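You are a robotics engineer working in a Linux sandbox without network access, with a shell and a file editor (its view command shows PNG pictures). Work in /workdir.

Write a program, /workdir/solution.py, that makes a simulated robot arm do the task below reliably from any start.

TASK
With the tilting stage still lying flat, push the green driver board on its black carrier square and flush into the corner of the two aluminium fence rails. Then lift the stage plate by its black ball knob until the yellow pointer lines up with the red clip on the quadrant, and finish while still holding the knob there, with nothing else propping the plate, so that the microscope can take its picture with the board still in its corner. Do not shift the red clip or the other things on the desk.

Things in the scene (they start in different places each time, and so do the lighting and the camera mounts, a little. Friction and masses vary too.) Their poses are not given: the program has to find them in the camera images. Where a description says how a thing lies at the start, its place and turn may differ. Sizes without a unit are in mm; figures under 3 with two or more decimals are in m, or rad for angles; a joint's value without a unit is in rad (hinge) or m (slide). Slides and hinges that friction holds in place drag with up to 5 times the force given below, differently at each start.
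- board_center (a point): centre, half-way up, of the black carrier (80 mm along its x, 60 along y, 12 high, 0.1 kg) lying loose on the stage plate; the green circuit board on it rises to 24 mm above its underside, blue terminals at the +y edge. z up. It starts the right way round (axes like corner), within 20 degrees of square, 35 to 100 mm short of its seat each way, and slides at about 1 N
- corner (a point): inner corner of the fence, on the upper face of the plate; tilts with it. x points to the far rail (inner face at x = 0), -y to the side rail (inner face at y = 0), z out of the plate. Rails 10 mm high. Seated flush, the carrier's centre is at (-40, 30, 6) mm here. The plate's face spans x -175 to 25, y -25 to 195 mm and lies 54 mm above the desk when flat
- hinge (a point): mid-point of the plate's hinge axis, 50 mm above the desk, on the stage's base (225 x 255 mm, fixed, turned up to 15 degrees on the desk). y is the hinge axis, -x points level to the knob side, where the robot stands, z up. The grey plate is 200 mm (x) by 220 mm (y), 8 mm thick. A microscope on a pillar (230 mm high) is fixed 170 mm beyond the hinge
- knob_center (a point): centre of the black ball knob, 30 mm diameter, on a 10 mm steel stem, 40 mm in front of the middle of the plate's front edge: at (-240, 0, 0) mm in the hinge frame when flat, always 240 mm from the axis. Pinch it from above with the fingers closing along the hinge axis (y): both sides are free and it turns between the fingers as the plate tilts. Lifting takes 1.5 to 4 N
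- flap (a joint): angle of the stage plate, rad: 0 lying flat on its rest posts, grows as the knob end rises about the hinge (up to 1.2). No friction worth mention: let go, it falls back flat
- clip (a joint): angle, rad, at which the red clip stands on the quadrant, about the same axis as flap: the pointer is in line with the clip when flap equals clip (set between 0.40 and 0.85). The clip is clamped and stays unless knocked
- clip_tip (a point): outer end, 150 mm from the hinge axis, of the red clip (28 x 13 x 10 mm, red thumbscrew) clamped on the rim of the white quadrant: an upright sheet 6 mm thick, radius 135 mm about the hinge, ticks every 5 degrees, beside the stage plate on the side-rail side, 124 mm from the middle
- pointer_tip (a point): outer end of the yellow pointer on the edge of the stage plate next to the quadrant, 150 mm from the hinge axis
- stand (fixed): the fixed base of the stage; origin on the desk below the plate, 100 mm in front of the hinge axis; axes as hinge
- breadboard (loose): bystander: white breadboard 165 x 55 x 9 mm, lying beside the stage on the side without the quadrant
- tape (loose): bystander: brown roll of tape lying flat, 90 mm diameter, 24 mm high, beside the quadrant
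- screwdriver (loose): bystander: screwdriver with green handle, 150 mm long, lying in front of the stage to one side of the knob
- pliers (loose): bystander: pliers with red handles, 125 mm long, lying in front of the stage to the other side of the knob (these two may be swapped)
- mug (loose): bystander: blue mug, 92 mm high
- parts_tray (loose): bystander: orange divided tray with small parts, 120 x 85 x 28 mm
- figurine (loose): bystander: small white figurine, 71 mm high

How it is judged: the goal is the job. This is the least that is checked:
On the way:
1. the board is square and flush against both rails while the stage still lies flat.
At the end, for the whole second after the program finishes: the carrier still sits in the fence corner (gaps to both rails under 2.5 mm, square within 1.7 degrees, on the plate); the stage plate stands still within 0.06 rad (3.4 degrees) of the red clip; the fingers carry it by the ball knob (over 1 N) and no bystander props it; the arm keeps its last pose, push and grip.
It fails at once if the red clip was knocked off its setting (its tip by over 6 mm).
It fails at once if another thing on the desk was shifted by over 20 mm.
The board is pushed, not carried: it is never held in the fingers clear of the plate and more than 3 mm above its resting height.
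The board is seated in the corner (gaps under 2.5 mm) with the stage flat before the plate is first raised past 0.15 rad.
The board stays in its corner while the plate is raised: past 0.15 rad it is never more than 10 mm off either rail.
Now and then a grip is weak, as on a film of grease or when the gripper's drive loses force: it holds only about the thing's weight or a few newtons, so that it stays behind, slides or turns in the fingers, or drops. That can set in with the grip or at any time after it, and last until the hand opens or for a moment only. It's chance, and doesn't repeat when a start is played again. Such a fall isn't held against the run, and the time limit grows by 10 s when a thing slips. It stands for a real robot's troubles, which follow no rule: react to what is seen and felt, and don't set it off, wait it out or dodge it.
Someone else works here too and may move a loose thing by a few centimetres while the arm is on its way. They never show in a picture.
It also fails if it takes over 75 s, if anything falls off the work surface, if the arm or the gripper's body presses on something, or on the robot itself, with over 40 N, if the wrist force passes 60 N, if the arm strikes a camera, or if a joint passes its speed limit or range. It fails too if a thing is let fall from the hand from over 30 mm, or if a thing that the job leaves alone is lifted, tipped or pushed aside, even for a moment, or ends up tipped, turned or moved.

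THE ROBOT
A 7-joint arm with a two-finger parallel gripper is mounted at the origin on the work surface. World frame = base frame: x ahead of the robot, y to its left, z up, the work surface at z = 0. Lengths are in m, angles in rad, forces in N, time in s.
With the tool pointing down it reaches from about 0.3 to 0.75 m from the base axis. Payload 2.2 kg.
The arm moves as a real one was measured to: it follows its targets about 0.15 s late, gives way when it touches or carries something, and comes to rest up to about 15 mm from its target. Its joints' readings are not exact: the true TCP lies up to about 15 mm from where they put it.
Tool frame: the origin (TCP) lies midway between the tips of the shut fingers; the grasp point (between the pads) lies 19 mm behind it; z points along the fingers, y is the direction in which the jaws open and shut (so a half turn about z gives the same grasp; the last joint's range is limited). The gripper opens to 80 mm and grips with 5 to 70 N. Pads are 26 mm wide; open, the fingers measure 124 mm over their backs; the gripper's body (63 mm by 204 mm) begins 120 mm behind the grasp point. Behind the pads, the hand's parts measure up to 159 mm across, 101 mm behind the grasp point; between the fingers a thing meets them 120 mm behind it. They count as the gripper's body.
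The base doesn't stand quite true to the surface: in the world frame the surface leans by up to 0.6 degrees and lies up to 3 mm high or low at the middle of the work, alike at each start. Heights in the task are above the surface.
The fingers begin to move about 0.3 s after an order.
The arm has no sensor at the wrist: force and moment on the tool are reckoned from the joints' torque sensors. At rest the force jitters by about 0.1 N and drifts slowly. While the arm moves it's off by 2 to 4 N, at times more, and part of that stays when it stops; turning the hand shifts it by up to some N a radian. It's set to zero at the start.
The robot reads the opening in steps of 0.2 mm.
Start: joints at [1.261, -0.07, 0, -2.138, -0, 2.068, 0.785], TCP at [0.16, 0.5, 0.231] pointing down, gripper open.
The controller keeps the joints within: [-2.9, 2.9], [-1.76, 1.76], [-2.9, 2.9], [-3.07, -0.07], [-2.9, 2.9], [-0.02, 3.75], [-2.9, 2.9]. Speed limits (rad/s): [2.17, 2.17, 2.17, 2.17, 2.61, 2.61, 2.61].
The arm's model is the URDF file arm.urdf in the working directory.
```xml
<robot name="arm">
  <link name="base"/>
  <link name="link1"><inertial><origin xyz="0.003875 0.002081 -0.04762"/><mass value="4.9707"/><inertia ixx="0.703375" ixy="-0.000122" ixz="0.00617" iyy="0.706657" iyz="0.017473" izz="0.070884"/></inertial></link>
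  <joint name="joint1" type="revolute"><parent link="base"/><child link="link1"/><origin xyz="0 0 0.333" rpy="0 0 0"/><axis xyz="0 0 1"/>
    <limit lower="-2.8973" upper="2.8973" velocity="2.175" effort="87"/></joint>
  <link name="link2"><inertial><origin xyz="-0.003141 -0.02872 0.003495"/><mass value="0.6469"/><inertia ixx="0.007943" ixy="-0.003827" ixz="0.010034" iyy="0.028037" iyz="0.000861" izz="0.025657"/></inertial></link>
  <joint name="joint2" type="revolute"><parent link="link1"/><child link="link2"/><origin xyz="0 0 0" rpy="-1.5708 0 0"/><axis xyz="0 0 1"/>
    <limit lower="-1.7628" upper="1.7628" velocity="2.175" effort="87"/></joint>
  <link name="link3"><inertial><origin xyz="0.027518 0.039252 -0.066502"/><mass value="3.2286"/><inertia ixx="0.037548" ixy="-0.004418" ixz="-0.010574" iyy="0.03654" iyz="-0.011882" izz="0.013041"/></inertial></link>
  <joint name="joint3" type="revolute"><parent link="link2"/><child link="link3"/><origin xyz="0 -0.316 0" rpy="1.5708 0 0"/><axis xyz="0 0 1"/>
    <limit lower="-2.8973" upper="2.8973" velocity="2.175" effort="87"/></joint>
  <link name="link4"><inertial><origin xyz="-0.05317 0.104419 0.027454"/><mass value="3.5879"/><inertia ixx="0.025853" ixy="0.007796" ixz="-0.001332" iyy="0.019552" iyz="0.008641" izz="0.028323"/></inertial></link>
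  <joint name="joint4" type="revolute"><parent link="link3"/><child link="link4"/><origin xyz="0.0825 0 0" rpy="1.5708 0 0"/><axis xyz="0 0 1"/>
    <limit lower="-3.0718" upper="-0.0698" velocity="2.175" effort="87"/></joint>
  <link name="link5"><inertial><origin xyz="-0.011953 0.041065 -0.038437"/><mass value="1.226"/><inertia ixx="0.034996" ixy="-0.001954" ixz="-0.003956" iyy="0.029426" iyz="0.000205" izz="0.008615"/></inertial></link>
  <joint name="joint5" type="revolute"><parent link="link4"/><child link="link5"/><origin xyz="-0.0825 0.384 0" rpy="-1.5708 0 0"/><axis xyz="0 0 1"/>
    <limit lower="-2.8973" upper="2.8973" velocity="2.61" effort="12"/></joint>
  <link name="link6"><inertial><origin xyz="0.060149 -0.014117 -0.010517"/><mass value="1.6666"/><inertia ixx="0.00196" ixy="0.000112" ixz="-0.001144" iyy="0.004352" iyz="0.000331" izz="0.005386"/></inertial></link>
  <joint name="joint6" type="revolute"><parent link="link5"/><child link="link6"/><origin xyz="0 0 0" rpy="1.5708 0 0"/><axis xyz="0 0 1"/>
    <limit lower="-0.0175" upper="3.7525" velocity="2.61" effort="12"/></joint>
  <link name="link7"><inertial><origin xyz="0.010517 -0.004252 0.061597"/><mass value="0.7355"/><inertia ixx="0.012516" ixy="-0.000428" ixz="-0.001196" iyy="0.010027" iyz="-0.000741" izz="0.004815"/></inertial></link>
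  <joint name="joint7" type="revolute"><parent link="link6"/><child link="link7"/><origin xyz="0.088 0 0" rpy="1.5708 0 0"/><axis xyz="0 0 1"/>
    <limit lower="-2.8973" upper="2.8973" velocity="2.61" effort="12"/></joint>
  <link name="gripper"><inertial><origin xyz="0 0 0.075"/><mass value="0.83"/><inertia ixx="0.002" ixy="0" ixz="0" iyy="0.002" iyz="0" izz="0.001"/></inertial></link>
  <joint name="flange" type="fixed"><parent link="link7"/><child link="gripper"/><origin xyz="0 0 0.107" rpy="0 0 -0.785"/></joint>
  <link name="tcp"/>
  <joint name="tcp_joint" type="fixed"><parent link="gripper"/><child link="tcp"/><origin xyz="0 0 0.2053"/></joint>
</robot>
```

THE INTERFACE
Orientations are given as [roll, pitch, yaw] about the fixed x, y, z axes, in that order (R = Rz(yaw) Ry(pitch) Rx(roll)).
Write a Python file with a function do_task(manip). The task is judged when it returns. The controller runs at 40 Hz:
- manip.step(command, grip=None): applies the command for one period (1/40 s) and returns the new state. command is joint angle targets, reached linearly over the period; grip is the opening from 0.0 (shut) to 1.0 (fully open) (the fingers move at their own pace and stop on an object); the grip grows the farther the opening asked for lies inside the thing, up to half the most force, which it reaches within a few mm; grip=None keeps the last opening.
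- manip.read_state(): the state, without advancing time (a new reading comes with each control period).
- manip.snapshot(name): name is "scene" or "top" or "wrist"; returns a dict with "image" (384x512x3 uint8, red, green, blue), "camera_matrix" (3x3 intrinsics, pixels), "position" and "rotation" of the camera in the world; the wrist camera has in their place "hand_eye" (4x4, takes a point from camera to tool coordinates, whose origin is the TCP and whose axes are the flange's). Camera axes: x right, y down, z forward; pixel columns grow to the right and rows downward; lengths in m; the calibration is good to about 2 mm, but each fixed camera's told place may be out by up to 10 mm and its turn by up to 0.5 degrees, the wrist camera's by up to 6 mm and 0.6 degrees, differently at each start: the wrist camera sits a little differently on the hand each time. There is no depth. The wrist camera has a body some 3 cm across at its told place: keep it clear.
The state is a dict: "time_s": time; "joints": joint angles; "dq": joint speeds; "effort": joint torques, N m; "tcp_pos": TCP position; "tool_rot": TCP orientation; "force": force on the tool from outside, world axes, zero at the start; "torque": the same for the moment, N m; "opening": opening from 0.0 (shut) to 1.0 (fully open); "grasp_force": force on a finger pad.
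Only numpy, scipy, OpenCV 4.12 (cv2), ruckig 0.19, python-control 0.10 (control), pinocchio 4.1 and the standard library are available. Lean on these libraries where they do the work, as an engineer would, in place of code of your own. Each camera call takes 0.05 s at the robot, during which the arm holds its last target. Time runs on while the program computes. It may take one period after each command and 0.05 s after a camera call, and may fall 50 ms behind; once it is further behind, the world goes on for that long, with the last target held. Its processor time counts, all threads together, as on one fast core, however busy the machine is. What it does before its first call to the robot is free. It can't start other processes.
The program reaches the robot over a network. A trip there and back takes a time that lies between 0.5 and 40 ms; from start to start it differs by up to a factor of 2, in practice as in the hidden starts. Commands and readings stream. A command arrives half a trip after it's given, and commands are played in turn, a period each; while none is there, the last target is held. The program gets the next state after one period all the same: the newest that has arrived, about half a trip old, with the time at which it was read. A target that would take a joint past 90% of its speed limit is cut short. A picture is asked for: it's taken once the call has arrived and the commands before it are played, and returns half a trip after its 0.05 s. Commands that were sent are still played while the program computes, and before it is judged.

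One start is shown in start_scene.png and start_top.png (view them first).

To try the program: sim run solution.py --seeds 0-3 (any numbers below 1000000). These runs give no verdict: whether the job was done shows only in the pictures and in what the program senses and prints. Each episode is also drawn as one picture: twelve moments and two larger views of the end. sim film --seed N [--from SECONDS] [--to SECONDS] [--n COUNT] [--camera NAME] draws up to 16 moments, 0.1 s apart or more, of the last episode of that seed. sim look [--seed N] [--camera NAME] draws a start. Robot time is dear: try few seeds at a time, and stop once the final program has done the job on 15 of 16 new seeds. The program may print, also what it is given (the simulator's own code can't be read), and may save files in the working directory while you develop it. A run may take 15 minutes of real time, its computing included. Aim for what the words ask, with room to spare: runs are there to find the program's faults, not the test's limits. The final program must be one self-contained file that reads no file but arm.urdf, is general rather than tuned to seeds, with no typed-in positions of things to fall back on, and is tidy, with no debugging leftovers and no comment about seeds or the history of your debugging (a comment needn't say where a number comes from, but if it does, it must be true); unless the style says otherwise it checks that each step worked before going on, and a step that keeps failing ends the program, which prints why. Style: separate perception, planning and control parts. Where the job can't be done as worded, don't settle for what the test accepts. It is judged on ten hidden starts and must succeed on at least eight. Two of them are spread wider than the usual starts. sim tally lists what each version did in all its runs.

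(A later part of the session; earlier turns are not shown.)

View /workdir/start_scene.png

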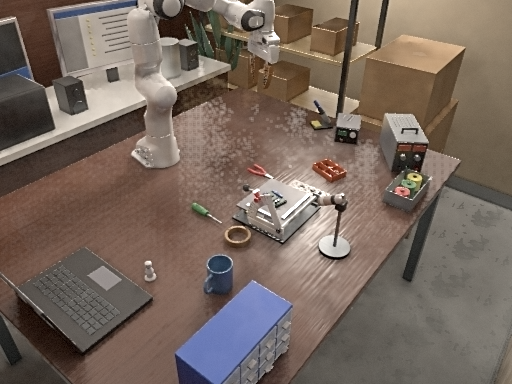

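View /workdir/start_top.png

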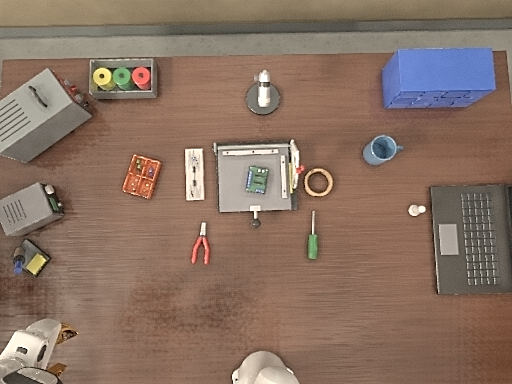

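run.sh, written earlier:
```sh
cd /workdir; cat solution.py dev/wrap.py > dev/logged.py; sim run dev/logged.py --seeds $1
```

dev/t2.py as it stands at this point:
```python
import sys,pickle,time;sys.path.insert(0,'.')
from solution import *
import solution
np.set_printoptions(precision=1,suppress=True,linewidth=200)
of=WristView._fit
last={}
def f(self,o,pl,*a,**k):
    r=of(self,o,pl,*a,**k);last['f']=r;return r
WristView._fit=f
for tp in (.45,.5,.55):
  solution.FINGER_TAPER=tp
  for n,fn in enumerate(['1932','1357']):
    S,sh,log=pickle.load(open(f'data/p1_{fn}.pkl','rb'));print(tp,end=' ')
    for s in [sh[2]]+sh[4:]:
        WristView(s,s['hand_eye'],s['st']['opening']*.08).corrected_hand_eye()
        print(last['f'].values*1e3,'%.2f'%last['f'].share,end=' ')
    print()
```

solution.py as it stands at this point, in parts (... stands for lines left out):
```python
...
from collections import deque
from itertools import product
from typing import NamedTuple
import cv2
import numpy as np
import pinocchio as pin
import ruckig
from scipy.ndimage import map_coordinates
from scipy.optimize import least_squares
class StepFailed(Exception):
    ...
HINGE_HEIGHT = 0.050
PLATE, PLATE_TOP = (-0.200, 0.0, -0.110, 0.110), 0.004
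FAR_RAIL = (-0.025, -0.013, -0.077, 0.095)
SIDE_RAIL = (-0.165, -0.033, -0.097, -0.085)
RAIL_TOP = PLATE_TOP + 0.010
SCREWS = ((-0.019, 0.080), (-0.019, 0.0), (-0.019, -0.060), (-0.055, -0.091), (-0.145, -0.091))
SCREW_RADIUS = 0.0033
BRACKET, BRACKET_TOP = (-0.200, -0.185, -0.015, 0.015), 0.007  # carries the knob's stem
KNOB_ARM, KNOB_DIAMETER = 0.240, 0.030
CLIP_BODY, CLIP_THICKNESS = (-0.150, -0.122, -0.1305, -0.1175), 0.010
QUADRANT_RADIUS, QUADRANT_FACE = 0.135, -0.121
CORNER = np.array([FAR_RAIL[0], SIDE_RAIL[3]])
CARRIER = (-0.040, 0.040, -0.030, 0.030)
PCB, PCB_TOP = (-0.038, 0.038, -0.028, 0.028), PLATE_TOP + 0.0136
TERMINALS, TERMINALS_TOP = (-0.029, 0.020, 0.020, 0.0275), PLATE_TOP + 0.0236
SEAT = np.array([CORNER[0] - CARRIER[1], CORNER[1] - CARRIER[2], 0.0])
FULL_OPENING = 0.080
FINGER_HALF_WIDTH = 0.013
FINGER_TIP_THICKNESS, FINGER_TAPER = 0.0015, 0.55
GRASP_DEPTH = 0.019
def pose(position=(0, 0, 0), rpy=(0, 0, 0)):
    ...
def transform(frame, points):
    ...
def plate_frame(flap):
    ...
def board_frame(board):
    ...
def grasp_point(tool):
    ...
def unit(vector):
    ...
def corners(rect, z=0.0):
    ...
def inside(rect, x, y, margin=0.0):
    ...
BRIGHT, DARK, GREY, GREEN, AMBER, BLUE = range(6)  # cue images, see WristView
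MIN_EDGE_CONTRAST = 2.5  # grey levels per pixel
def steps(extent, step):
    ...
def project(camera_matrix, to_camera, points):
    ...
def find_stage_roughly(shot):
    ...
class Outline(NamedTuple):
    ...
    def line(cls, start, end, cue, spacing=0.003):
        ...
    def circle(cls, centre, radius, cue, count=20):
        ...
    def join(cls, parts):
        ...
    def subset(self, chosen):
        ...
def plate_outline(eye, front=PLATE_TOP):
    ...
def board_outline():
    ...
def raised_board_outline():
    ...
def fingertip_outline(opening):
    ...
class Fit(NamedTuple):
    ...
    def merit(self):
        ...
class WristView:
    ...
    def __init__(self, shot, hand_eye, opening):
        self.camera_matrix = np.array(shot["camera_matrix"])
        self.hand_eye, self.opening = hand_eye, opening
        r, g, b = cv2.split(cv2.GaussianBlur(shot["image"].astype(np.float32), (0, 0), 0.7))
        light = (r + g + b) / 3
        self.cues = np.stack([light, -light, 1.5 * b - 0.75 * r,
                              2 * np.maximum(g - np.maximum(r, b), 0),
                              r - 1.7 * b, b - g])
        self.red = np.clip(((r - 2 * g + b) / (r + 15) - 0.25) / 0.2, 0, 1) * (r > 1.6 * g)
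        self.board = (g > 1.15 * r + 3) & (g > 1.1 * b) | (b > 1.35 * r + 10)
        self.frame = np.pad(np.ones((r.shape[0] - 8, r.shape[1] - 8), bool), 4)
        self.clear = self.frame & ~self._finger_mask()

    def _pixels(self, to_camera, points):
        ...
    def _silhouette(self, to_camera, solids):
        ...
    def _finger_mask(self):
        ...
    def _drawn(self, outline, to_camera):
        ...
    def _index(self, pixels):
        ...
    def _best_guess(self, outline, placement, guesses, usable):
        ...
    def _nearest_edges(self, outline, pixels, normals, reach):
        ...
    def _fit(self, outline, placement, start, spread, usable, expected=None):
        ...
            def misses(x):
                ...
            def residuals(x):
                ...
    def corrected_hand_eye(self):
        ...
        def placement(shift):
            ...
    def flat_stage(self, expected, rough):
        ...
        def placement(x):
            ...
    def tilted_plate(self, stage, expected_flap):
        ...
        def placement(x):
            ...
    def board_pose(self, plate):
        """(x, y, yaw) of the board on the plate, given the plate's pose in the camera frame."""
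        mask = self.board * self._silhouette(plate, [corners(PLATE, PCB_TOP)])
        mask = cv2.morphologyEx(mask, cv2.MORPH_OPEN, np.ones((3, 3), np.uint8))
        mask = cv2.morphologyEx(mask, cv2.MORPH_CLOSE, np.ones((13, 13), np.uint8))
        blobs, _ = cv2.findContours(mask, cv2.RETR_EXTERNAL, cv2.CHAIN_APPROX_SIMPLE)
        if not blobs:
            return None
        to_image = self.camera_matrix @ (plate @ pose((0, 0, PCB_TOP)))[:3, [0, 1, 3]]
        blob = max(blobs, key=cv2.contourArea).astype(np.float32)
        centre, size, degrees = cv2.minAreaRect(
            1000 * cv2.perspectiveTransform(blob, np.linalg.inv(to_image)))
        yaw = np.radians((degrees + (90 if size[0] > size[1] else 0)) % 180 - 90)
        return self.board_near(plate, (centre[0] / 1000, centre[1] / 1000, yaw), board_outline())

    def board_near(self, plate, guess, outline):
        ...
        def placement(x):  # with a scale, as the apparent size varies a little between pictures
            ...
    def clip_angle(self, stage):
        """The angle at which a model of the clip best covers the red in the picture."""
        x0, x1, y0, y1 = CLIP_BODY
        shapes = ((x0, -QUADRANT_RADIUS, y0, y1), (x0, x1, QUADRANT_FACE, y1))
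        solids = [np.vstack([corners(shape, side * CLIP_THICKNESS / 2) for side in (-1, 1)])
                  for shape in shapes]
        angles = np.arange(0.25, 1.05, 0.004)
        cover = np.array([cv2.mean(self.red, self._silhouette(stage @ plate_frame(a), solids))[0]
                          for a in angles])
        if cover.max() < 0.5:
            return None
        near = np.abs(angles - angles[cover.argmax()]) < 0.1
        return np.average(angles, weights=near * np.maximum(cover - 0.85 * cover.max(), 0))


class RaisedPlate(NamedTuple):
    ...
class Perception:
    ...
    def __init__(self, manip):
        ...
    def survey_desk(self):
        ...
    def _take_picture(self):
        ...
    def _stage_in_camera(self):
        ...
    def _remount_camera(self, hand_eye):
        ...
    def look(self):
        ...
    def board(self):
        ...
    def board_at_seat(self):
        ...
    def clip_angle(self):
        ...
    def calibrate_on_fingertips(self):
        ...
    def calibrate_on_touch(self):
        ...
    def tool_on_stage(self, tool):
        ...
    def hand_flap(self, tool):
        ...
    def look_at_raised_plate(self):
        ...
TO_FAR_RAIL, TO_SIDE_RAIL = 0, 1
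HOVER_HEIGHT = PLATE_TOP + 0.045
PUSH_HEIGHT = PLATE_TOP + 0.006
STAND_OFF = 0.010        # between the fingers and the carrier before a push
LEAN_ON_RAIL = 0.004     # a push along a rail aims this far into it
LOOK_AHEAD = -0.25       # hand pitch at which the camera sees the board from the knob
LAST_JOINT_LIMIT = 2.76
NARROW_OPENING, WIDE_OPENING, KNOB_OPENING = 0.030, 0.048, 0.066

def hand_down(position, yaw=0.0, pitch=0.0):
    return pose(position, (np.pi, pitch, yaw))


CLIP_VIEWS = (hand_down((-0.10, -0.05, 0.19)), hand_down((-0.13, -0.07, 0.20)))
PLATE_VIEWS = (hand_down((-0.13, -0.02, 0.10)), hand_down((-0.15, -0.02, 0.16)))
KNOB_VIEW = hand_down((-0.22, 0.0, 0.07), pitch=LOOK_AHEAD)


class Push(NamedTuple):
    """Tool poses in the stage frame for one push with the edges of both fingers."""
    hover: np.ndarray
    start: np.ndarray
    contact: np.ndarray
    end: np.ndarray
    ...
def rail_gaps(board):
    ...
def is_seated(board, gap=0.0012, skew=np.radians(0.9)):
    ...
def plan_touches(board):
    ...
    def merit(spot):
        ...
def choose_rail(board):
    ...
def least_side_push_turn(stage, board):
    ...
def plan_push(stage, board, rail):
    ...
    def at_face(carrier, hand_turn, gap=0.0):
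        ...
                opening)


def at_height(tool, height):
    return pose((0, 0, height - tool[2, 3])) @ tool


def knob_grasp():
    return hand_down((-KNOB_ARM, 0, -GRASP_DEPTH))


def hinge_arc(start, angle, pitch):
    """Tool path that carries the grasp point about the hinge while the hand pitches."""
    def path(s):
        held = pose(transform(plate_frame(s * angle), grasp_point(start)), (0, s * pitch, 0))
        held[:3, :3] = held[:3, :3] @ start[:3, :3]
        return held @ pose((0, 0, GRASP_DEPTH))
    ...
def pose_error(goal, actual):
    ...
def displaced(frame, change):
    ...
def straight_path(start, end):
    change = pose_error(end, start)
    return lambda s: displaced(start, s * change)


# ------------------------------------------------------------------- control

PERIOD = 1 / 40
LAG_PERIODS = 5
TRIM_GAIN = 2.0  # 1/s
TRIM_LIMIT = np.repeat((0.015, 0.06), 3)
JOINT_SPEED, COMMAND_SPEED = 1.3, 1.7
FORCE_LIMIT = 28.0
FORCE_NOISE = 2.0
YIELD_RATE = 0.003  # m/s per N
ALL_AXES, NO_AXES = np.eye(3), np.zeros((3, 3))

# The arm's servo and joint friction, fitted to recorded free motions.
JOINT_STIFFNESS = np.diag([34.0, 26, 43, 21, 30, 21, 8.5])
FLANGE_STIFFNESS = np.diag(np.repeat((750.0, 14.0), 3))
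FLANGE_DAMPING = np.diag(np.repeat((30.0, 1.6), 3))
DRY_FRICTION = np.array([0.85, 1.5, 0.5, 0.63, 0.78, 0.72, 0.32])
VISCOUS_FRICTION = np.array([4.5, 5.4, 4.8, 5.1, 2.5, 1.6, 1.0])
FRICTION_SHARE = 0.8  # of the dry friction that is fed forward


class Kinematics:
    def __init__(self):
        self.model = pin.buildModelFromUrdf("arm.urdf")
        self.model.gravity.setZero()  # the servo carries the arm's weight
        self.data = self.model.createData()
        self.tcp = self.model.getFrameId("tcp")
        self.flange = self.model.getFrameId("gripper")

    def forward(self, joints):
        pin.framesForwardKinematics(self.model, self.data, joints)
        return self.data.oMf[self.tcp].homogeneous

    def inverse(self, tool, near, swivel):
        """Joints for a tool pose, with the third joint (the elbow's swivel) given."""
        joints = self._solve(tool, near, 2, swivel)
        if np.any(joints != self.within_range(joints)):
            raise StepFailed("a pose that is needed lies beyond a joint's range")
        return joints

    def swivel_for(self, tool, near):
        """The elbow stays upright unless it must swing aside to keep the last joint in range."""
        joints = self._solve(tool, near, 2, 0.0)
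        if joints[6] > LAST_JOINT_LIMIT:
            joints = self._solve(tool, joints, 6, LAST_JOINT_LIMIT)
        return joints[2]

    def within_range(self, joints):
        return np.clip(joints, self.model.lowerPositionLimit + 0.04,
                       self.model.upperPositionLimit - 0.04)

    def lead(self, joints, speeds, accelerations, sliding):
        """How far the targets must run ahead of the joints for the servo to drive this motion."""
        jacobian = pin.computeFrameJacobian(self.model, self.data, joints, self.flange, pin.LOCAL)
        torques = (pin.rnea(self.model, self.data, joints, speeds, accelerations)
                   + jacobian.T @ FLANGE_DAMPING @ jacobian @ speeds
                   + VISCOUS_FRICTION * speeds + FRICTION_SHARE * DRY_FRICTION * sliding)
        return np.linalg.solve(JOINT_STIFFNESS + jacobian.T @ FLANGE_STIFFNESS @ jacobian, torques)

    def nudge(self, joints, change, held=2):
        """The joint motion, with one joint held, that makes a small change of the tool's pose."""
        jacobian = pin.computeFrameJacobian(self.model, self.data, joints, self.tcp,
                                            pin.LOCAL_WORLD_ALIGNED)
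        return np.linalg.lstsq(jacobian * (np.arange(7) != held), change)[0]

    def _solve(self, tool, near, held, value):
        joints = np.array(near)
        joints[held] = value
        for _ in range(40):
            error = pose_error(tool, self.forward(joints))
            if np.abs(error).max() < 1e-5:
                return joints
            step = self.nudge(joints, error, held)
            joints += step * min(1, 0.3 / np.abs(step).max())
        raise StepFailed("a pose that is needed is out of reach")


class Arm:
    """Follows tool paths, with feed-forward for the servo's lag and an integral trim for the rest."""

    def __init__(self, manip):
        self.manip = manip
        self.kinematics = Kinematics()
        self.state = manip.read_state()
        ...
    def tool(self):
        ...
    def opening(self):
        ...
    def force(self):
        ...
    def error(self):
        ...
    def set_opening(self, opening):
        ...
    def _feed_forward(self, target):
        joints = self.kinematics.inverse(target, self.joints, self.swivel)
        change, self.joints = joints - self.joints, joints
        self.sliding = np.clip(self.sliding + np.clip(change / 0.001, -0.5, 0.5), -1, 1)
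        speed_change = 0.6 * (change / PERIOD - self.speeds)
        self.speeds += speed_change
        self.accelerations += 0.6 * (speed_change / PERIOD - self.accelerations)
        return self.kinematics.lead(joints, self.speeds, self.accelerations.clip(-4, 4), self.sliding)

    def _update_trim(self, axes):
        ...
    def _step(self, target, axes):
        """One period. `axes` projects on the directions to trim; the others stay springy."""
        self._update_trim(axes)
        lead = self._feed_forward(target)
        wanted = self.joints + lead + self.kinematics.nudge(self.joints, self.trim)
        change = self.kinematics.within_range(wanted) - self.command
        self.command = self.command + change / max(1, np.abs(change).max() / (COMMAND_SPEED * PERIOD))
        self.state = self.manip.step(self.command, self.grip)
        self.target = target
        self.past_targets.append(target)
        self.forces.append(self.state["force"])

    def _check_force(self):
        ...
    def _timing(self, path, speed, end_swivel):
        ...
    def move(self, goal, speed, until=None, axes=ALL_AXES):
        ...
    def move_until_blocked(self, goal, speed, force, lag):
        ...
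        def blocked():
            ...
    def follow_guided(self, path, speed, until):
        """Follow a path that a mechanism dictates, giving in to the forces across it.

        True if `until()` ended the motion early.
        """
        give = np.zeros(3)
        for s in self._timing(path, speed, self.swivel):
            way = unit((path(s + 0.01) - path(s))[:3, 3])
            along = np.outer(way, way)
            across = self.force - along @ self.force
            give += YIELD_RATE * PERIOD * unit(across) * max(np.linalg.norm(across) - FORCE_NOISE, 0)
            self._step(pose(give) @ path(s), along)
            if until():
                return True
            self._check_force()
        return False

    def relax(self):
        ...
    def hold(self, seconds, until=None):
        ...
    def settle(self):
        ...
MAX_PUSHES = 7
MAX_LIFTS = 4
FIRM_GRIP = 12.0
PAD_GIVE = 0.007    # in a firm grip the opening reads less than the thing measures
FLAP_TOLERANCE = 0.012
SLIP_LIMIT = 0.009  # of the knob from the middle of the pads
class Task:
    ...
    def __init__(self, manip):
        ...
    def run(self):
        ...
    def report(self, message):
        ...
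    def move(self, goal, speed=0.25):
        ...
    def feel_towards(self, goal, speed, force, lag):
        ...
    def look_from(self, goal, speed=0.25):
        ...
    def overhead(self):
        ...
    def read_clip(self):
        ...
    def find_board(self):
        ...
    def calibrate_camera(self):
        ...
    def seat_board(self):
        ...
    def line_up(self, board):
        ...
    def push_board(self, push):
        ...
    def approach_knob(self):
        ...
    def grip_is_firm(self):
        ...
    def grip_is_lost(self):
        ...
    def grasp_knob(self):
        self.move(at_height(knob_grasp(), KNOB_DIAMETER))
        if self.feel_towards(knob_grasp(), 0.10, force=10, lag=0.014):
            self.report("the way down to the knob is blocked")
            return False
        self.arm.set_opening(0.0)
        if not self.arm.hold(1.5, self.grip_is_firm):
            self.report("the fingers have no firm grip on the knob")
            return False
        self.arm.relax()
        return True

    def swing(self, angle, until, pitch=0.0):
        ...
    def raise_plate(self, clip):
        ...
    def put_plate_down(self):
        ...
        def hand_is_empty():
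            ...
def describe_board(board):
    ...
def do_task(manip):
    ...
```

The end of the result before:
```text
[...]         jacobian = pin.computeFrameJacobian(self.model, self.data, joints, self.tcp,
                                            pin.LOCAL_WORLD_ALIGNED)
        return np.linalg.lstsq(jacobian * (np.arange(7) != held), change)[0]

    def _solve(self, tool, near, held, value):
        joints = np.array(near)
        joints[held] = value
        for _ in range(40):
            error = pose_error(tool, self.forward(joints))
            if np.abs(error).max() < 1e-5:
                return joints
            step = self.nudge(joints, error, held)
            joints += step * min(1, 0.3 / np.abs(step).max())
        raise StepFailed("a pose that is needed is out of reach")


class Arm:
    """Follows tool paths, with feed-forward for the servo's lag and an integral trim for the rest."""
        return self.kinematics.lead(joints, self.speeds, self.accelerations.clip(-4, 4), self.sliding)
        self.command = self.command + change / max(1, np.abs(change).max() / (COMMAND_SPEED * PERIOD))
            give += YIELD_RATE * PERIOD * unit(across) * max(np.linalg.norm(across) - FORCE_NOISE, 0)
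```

```bash
cd /workdir; python3 - <<'E'
s=open('solution.py').read()
def rep(a,b,n=1):
    global s
    assert s.count(a)==n,a
    s=s.replace(a,b)
rep("with feed-forward for the servo's lag and an integral trim for the rest","with feed-forward for the arm's dynamics and an integral trim")
rep('''        return self.kinematics.lead(joints, self.speeds, self.accelerations.clip(-4, 4), self.sliding)''','''        accelerations = self.accelerations.clip(-4, 4)
        return self.kinematics.lead(joints, self.speeds, accelerations, self.sliding)''')
rep('''        self.command = self.command + change / max(1, np.abs(change).max() / (COMMAND_SPEED * PERIOD))''','''        change /= max(1, np.abs(change).max() / (COMMAND_SPEED * PERIOD))
        self.command = self.command + change''')
rep('''            give += YIELD_RATE * PERIOD * unit(across) * max(np.linalg.norm(across) - FORCE_NOISE, 0)''','''            excess = max(np.linalg.norm(across) - FORCE_NOISE, 0)
            give += YIELD_RATE * PERIOD * excess * unit(across)''')
rep('''

def knob_grasp():
    return hand_down((-KNOB_ARM, 0, -GRASP_DEPTH))
''','')
s=s.replace('knob_grasp()','KNOB_GRASP')
rep('pitch=LOOK_AHEAD)\n','pitch=LOOK_AHEAD)\nKNOB_GRASP = hand_down((-KNOB_ARM, 0, -GRASP_DEPTH))\n')
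open('solution.py','w').write(s)
E
python3 -c "import solution"; sim run solution.py --seeds 100-103
cat > dev/ends.py <<'E'
import sys,glob,cv2,numpy as np,os
o=[]
for s in sys.argv[1:]:
    im=cv2.imread(max(glob.glob(f'pics/film_*_{s}.png'),key=os.path.getmtime));a=np.hstack([im[675:1075,:600],im[725:1125,740:1100]]);cv2.putText(a,s,(5,390),0,1,(0,255,255),2);o.append(a)
if len(o)%2:o.append(o[0]*0)
cv2.imwrite('z.png',np.vstack([np.hstack(o[k:k+2]) for k in range(0,len(o),2)]))
E
python3 dev/ends.py 100 101 102 103
```

View /workdir/z.png

```text
seed 100: ran (5.37 s, 0.34 s of it while the program computed)
  peaks (forces smoothed over 0.04 s; joint_speed as a share of its limit): {'wrist_N': 1.19, 'joint_speed': 0.47}
  printed:
    Stopped: the red clip is not to be seen on the quadrant.
seed 101: ran (34.13 s, 0.53 s of it while the program computed)
  peaks (forces smoothed over 0.04 s; joint_speed as a share of its limit): {'wrist_N': 7.89, 'joint_speed': 0.53}
  printed:
      2.8 s  the clip stands at 0.454 rad
      8.3 s  the board is 58.9 mm off the far rail, 99.0 mm off the side rail, -5.0 degrees off square
     17.1 s  the board is 53.5 mm off the far rail, -0.0 mm off the side rail, 0.1 degrees off square
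     24.7 s  the board is -0.0 mm off the far rail, 0.7 mm off the side rail, 0.1 degrees off square
     32.8 s  holding the plate at 0.457 rad; the board is -0.1 mm off the far rail, 0.1 mm off the side rail, 0.0 degrees off square
seed 102: ran (32.49 s, 0.52 s of it while the program computed)
  peaks (forces smoothed over 0.04 s; joint_speed as a share of its limit): {'wrist_N': 7.84, 'joint_speed': 0.51}
  printed:
      2.7 s  the clip stands at 0.497 rad
      7.9 s  the board is 45.9 mm off the far rail, 69.5 mm off the side rail, 2.4 degrees off square
     15.7 s  the board is 42.9 mm off the far rail, 0.0 mm off the side rail, 0.1 degrees off square
     23.1 s  the board is 0.1 mm off the far rail, 0.2 mm off the side rail, -0.0 degrees off square
     31.2 s  holding the plate at 0.493 rad; the board is -0.1 mm off the far rail, -0.3 mm off the side rail, -0.0 degrees off square
seed 103: ran (21.56 s, 0.33 s of it while the program computed)
  peaks (forces smoothed over 0.04 s; joint_speed as a share of its limit): {'wrist_N': 8.21, 'joint_speed': 0.51}
  printed:
      2.7 s  the clip stands at 0.848 rad
      8.3 s  the board is 42.6 mm off the far rail, 50.8 mm off the side rail, 6.2 degrees off square
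     15.8 s  the board is 37.6 mm off the far rail, -0.0 mm off the side rail, -0.0 degrees off square
    Stopped: the board is not to be seen on the plate.
seed 100 drawn, picture: /workdir/pics/film_17_100.png
seed 101 drawn, picture: /workdir/pics/film_17_101.png
seed 102 drawn, picture: /workdir/pics/film_17_102.png
seed 103 drawn, picture: /workdir/pics/film_17_103.png
4 run
```

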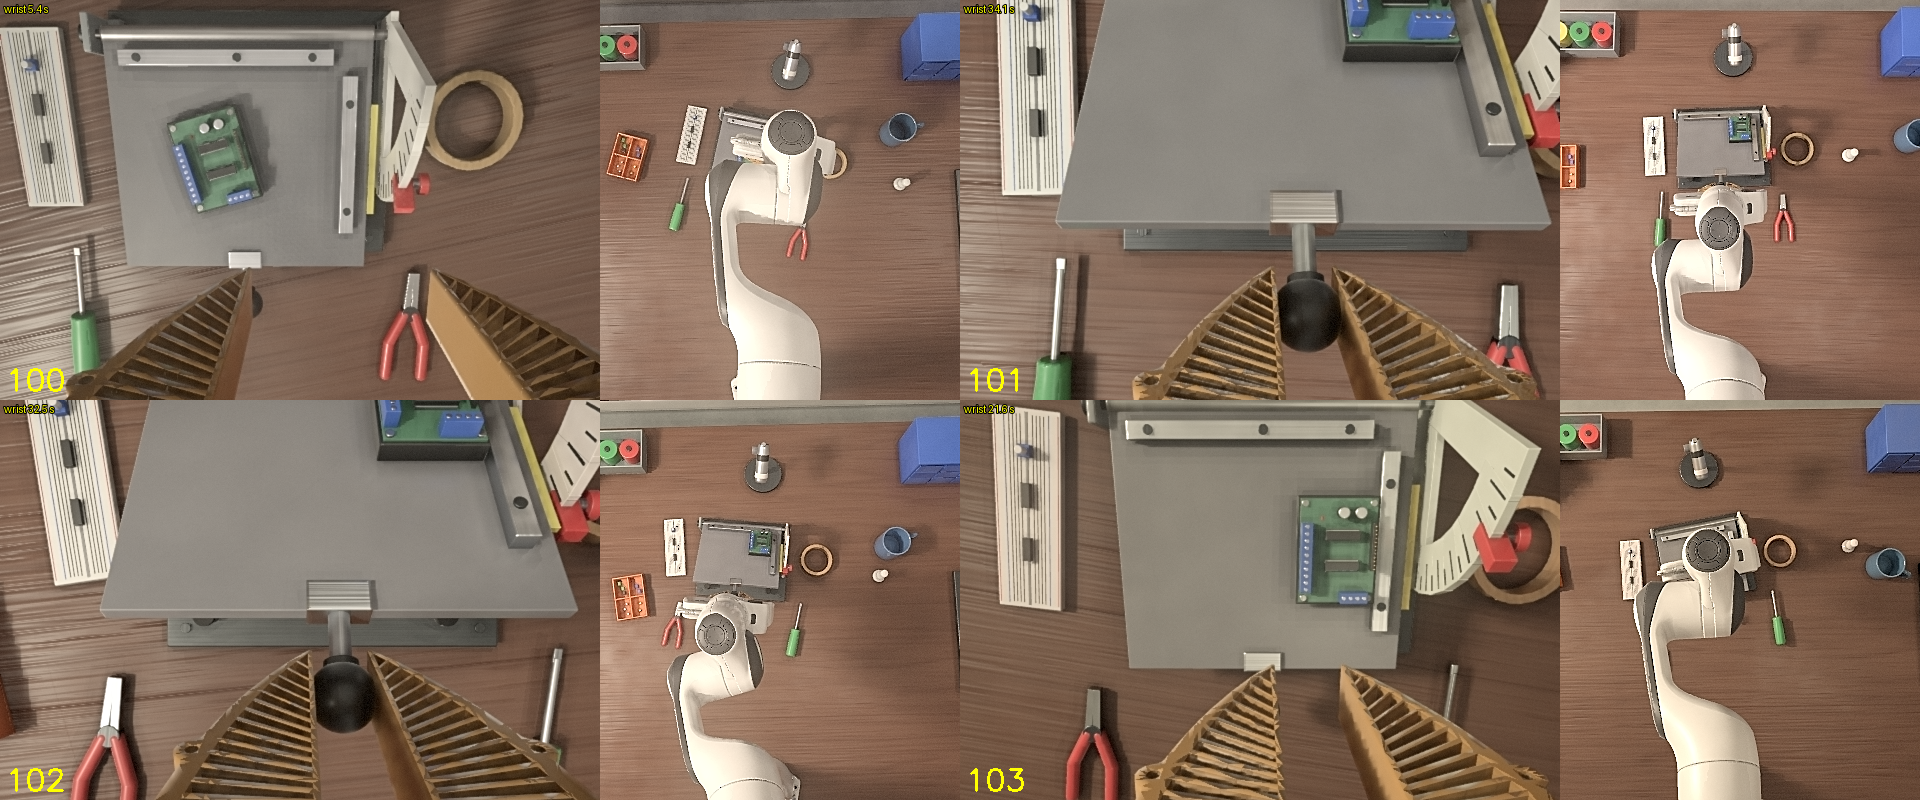

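```bash
cd /workdir; sh dev/run.sh 100 | grep data/; sh dev/run.sh 103 | grep data/; cat > dev/t5.py <<'E'
import sys,pickle,glob,os;sys.path[:0]=['.','dev']
from solution import *
rows=[]
for f in sorted(glob.glob('data/r_*'),key=os.path.getmtime)[-10:]:
  sh,log,X=pickle.load(open(f,'rb'));w=[s for s in sh if s['name']=='wrist'];col=[]
  for s,what in ((w[0],0),(w[min(7,len(w)-1)],1)):
    st=s['st'];T=pose(st['tcp_pos'],st['tool_rot']);v=WristView(s,X,st['opening']*.08);P=v.flat_stage(np.linalg.inv(T@X)@s['S'],s is sh[1])
    r,g,b=cv2.split(cv2.GaussianBlur(s['image'].astype(np.float32),(0,0),.7))
    if what==0:c=v._pixels(P,np.array([-.11,-.124,.08]));n=80;maps=[v.red,(r-2*g+b)/(r+15)/.6]
    else:c=np.argwhere(v.board).mean(0)[::-1];n=170;maps=[v.board*1.,((np.maximum(g,b)-r)/(r+g+b+30))/.2]
    for im in [s['image'][...,::-1]]+[cv2.cvtColor(np.uint8(np.clip(m,0,1)*255),8) for m in maps]:
        col.append(cv2.resize(cv2.getRectSubPix(im.copy(),(n,n),tuple(map(float,c))),(200,200),interpolation=cv2.INTER_NEAREST))
  rows.append(np.vstack(col))
cv2.imwrite('z.png',np.hstack(rows))
E
python3 dev/t5.py
```

View /workdir/z.png

```text
    data/r_710_-23.pkl
    data/r_675_89.pkl
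```

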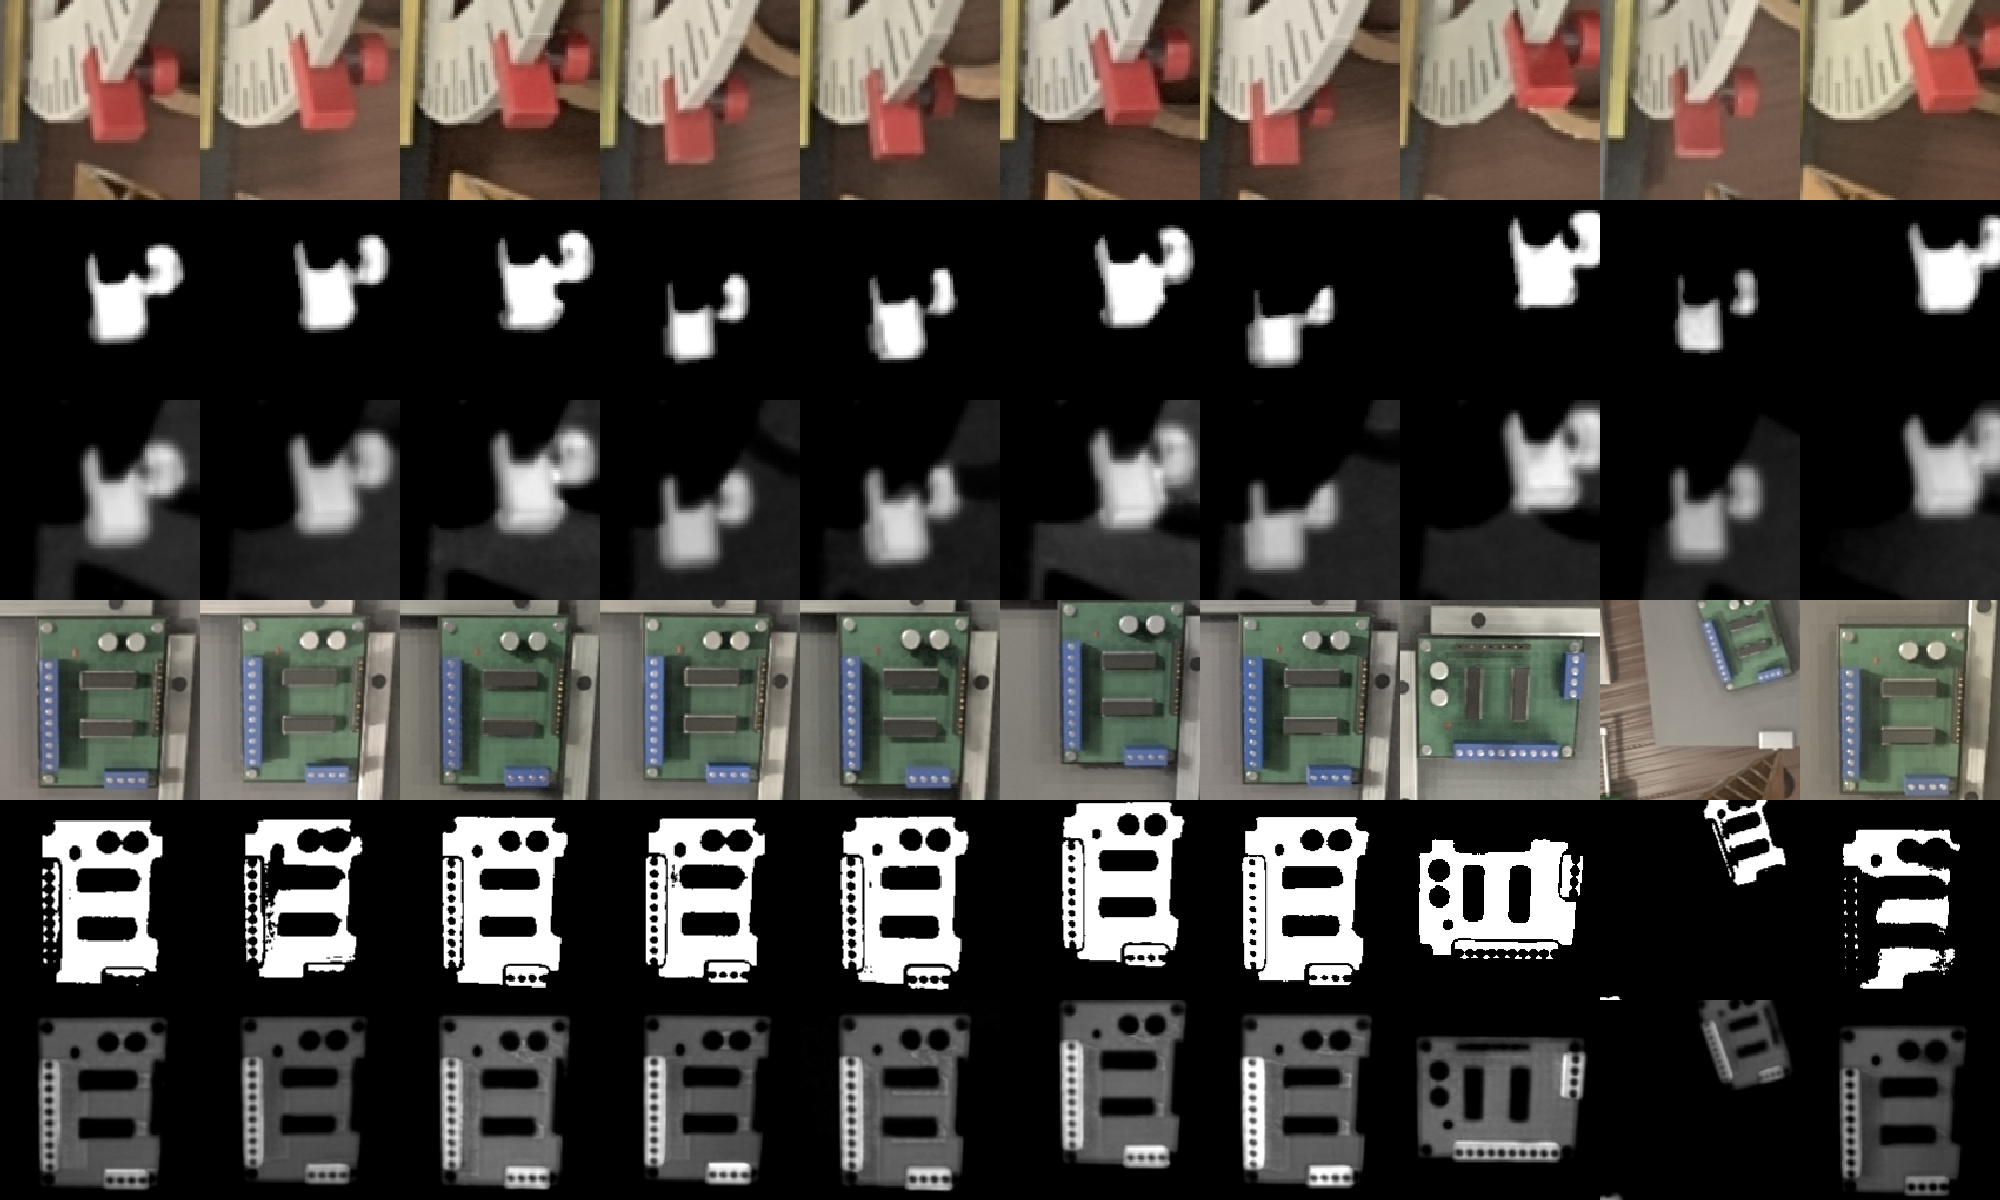

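```bash
cd /workdir; python3 - <<'E'
s=open('solution.py').read()
def rep(a,b,n=1):
    global s
    assert s.count(a)==n,a
    s=s.replace(a,b)
def between(a,b,new):
    global s
    i=s.index(a);j=s.index(b,i) if b else len(s);s=s[:i]+new+s[j:]
between('        self.red =','        self.frame =','''        self.redness = (r - 2 * g + b) / (r + 15)
        self.coolness = (np.maximum(g, b) - r) / (r + g + b + 30)  # high on green and on blue
''')
rep('''        mask = self.board * self._silhouette(plate, [corners(PLATE, PCB_TOP)])
''','''        field = (PLATE[0], FAR_RAIL[1], SIDE_RAIL[2], PLATE[3])
        on_plate = self.clear & (self._silhouette(plate, [corners(field, PCB_TOP)]) > 0)
        contrast = on_plate * (self.coolness - np.median(self.coolness[on_plate]))
        coloured = contrast[contrast > 0.025]
        if len(coloured) < 300:
            return None
        mask = np.uint8(contrast > 0.55 * np.median(coloured))
''')
between('        cover = np.array([cv2.mean','        near =','''        shapes = [self._silhouette(stage @ plate_frame(a), solids) for a in angles]
        swept = self.redness[np.any(shapes, axis=0)]
        background, red = np.percentile(swept, (40, 97))
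        if red - background < 0.12:
            return None
        is_red = np.clip(3 * (self.redness - background) / (red - background) - 1, 0, 1)
        cover = np.array([cv2.mean(is_red, shape)[0] for shape in shapes])
        if cover.max() < 0.5:
            return None
''')
rep('''        shapes = ((x0, -QUAD''','''        blocks = ((x0, -QUAD''')
rep('''corners(shape, side * CLIP_THICKNESS / 2) for side in (-1, 1)])
                  for shape in shapes]''','''corners(block, side * CLIP_THICKNESS / 2) for side in (-1, 1)])
                  for block in blocks]''')
open('solution.py','w').write(s)
E
cat > dev/stress.py <<'E'
import sys,pickle,glob,os;sys.path[:0]=['.','dev']
from solution import *
from multiprocessing import Pool
cv2.setNumThreads(1)
def job(f):
  rng=np.random.default_rng(1);out=[]
  sh,log,X=pickle.load(open(f,'rb'));w=[s for s in sh if s['name']=='wrist'][:13]
  for i,s in enumerate(w):
    st=s['st'];T=pose(st['tcp_pos'],st['tool_rot']);ref={}
    for k in range(6):
      im=s['image']/255.
      if k:
        g=im.mean(2,keepdims=True);im=np.clip(g+(im-g)*rng.uniform(.7,1.15),0,1);h=rng.uniform(0,.15)
        im=(im**rng.uniform(.8,1.25)*(1-h)+h*.6)*rng.uniform(.94,1.06,3)*rng.uniform(.7,1.2)+rng.normal(0,.008,im.shape)
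      Xs=X if i>2 else np.array(s['hand_eye'])
      v=WristView(dict(s,image=np.uint8(np.clip(im,0,1)*255+.5)),Xs,st['opening']*.08);C=np.linalg.inv(T@Xs)@s['S'];r={}
      x,y,z=grasp_point(np.linalg.inv(s['S'])@T)
      if st['grasp_force']>12 and z>.03:
        t=v.tilted_plate(C@pose((0,y,0)),np.arctan2(z,-x));r['flap']=t and t[0]
        if t:r['rboard']=v.board_near(t[1],SEAT,raised_board_outline())
      else:
        P=v.flat_stage(C,i==0);r['stage']=None if P is None else transform(P,(-.13,0,0))
        if P is not None:
          if i==0:
            r['clip']=v.clip_angle(P)
            if k==0:print(f,r['clip'])
          if z<.033 and x>-.2: h=v.corrected_hand_eye();r['tips']=None if h is None else h[:3,3]
          elif x<-.21 and z>.07: r['seat']=v.board_near(P,SEAT,board_outline())
          elif i not in(1,2) and x>-.21: r['board']=v.board_pose(P)
      for n,val in r.items():
        if val is not None and n in('board','seat','rboard'):val=rail_gaps(val)
        if k==0:ref[n]=val
        out.append((n,np.nan if val is None or ref.get(n) is None else np.abs(val-ref[n]).max(),f[7:-4],i,k))
  return out
o=sum(Pool(4).map(job,glob.glob('data/r_*')),[])
for n in sorted({a[0] for a in o}):
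    e=np.array([a[1] for a in o if a[0]==n]);print(n,len(e),'fail',np.isnan(e).sum(),'p95/max x1e3',np.round(np.nanpercentile(e,[95,100])*1e3,1),[a[2:] for a in o if a[0]==n and np.isnan(a[1])][:10])
E
OMP_NUM_THREADS=1 python3 dev/stress.py
```

```text
data/r_652_-114.pkl 0.5043635324992174
data/r_710_74.pkl 0.8503608918719338
data/r_710_-23.pkl 0.5722908433481335
data/r_678_75.pkl 0.5658163134629878
data/r_682_98.pkl 0.7904350300312055
data/r_714_-5.pkl 0.7702361538081097
data/r_675_89.pkl 0.8477449977372062
data/r_695_-135.pkl 0.6811175912756756
data/r_699_-136.pkl 0.7030167933890232
data/r_695_-55.pkl 0.7554772685505083
data/r_690_21.pkl 0.4242968888877702
board 408 fail 8 p95/max x1e3 [0.9 2. ] [('714_-5', 9, 3), ('699_-136', 0, 1), ('699_-136', 9, 3), ('678_75', 10, 4), ('695_-55', 9, 3), ('675_89', 7, 3), ('682_98', 4, 3), ('695_-135', 0, 1)]
clip 66 fail 0 p95/max x1e3 [2.1 3.2] []
flap 96 fail 0 p95/max x1e3 [ 5.6 20.5] []
rboard 96 fail 0 p95/max x1e3 [0.5 3. ] []
seat 84 fail 4 p95/max x1e3 [1.2 2.3] [('714_-5', 12, 2), ('699_-136', 10, 4), ('695_-55', 10, 4), ('690_21', 8, 1)]
stage 648 fail 0 p95/max x1e3 [0.1 0.4] []
tips 60 fail 0 p95/max x1e3 [0.4 0.8] []
```

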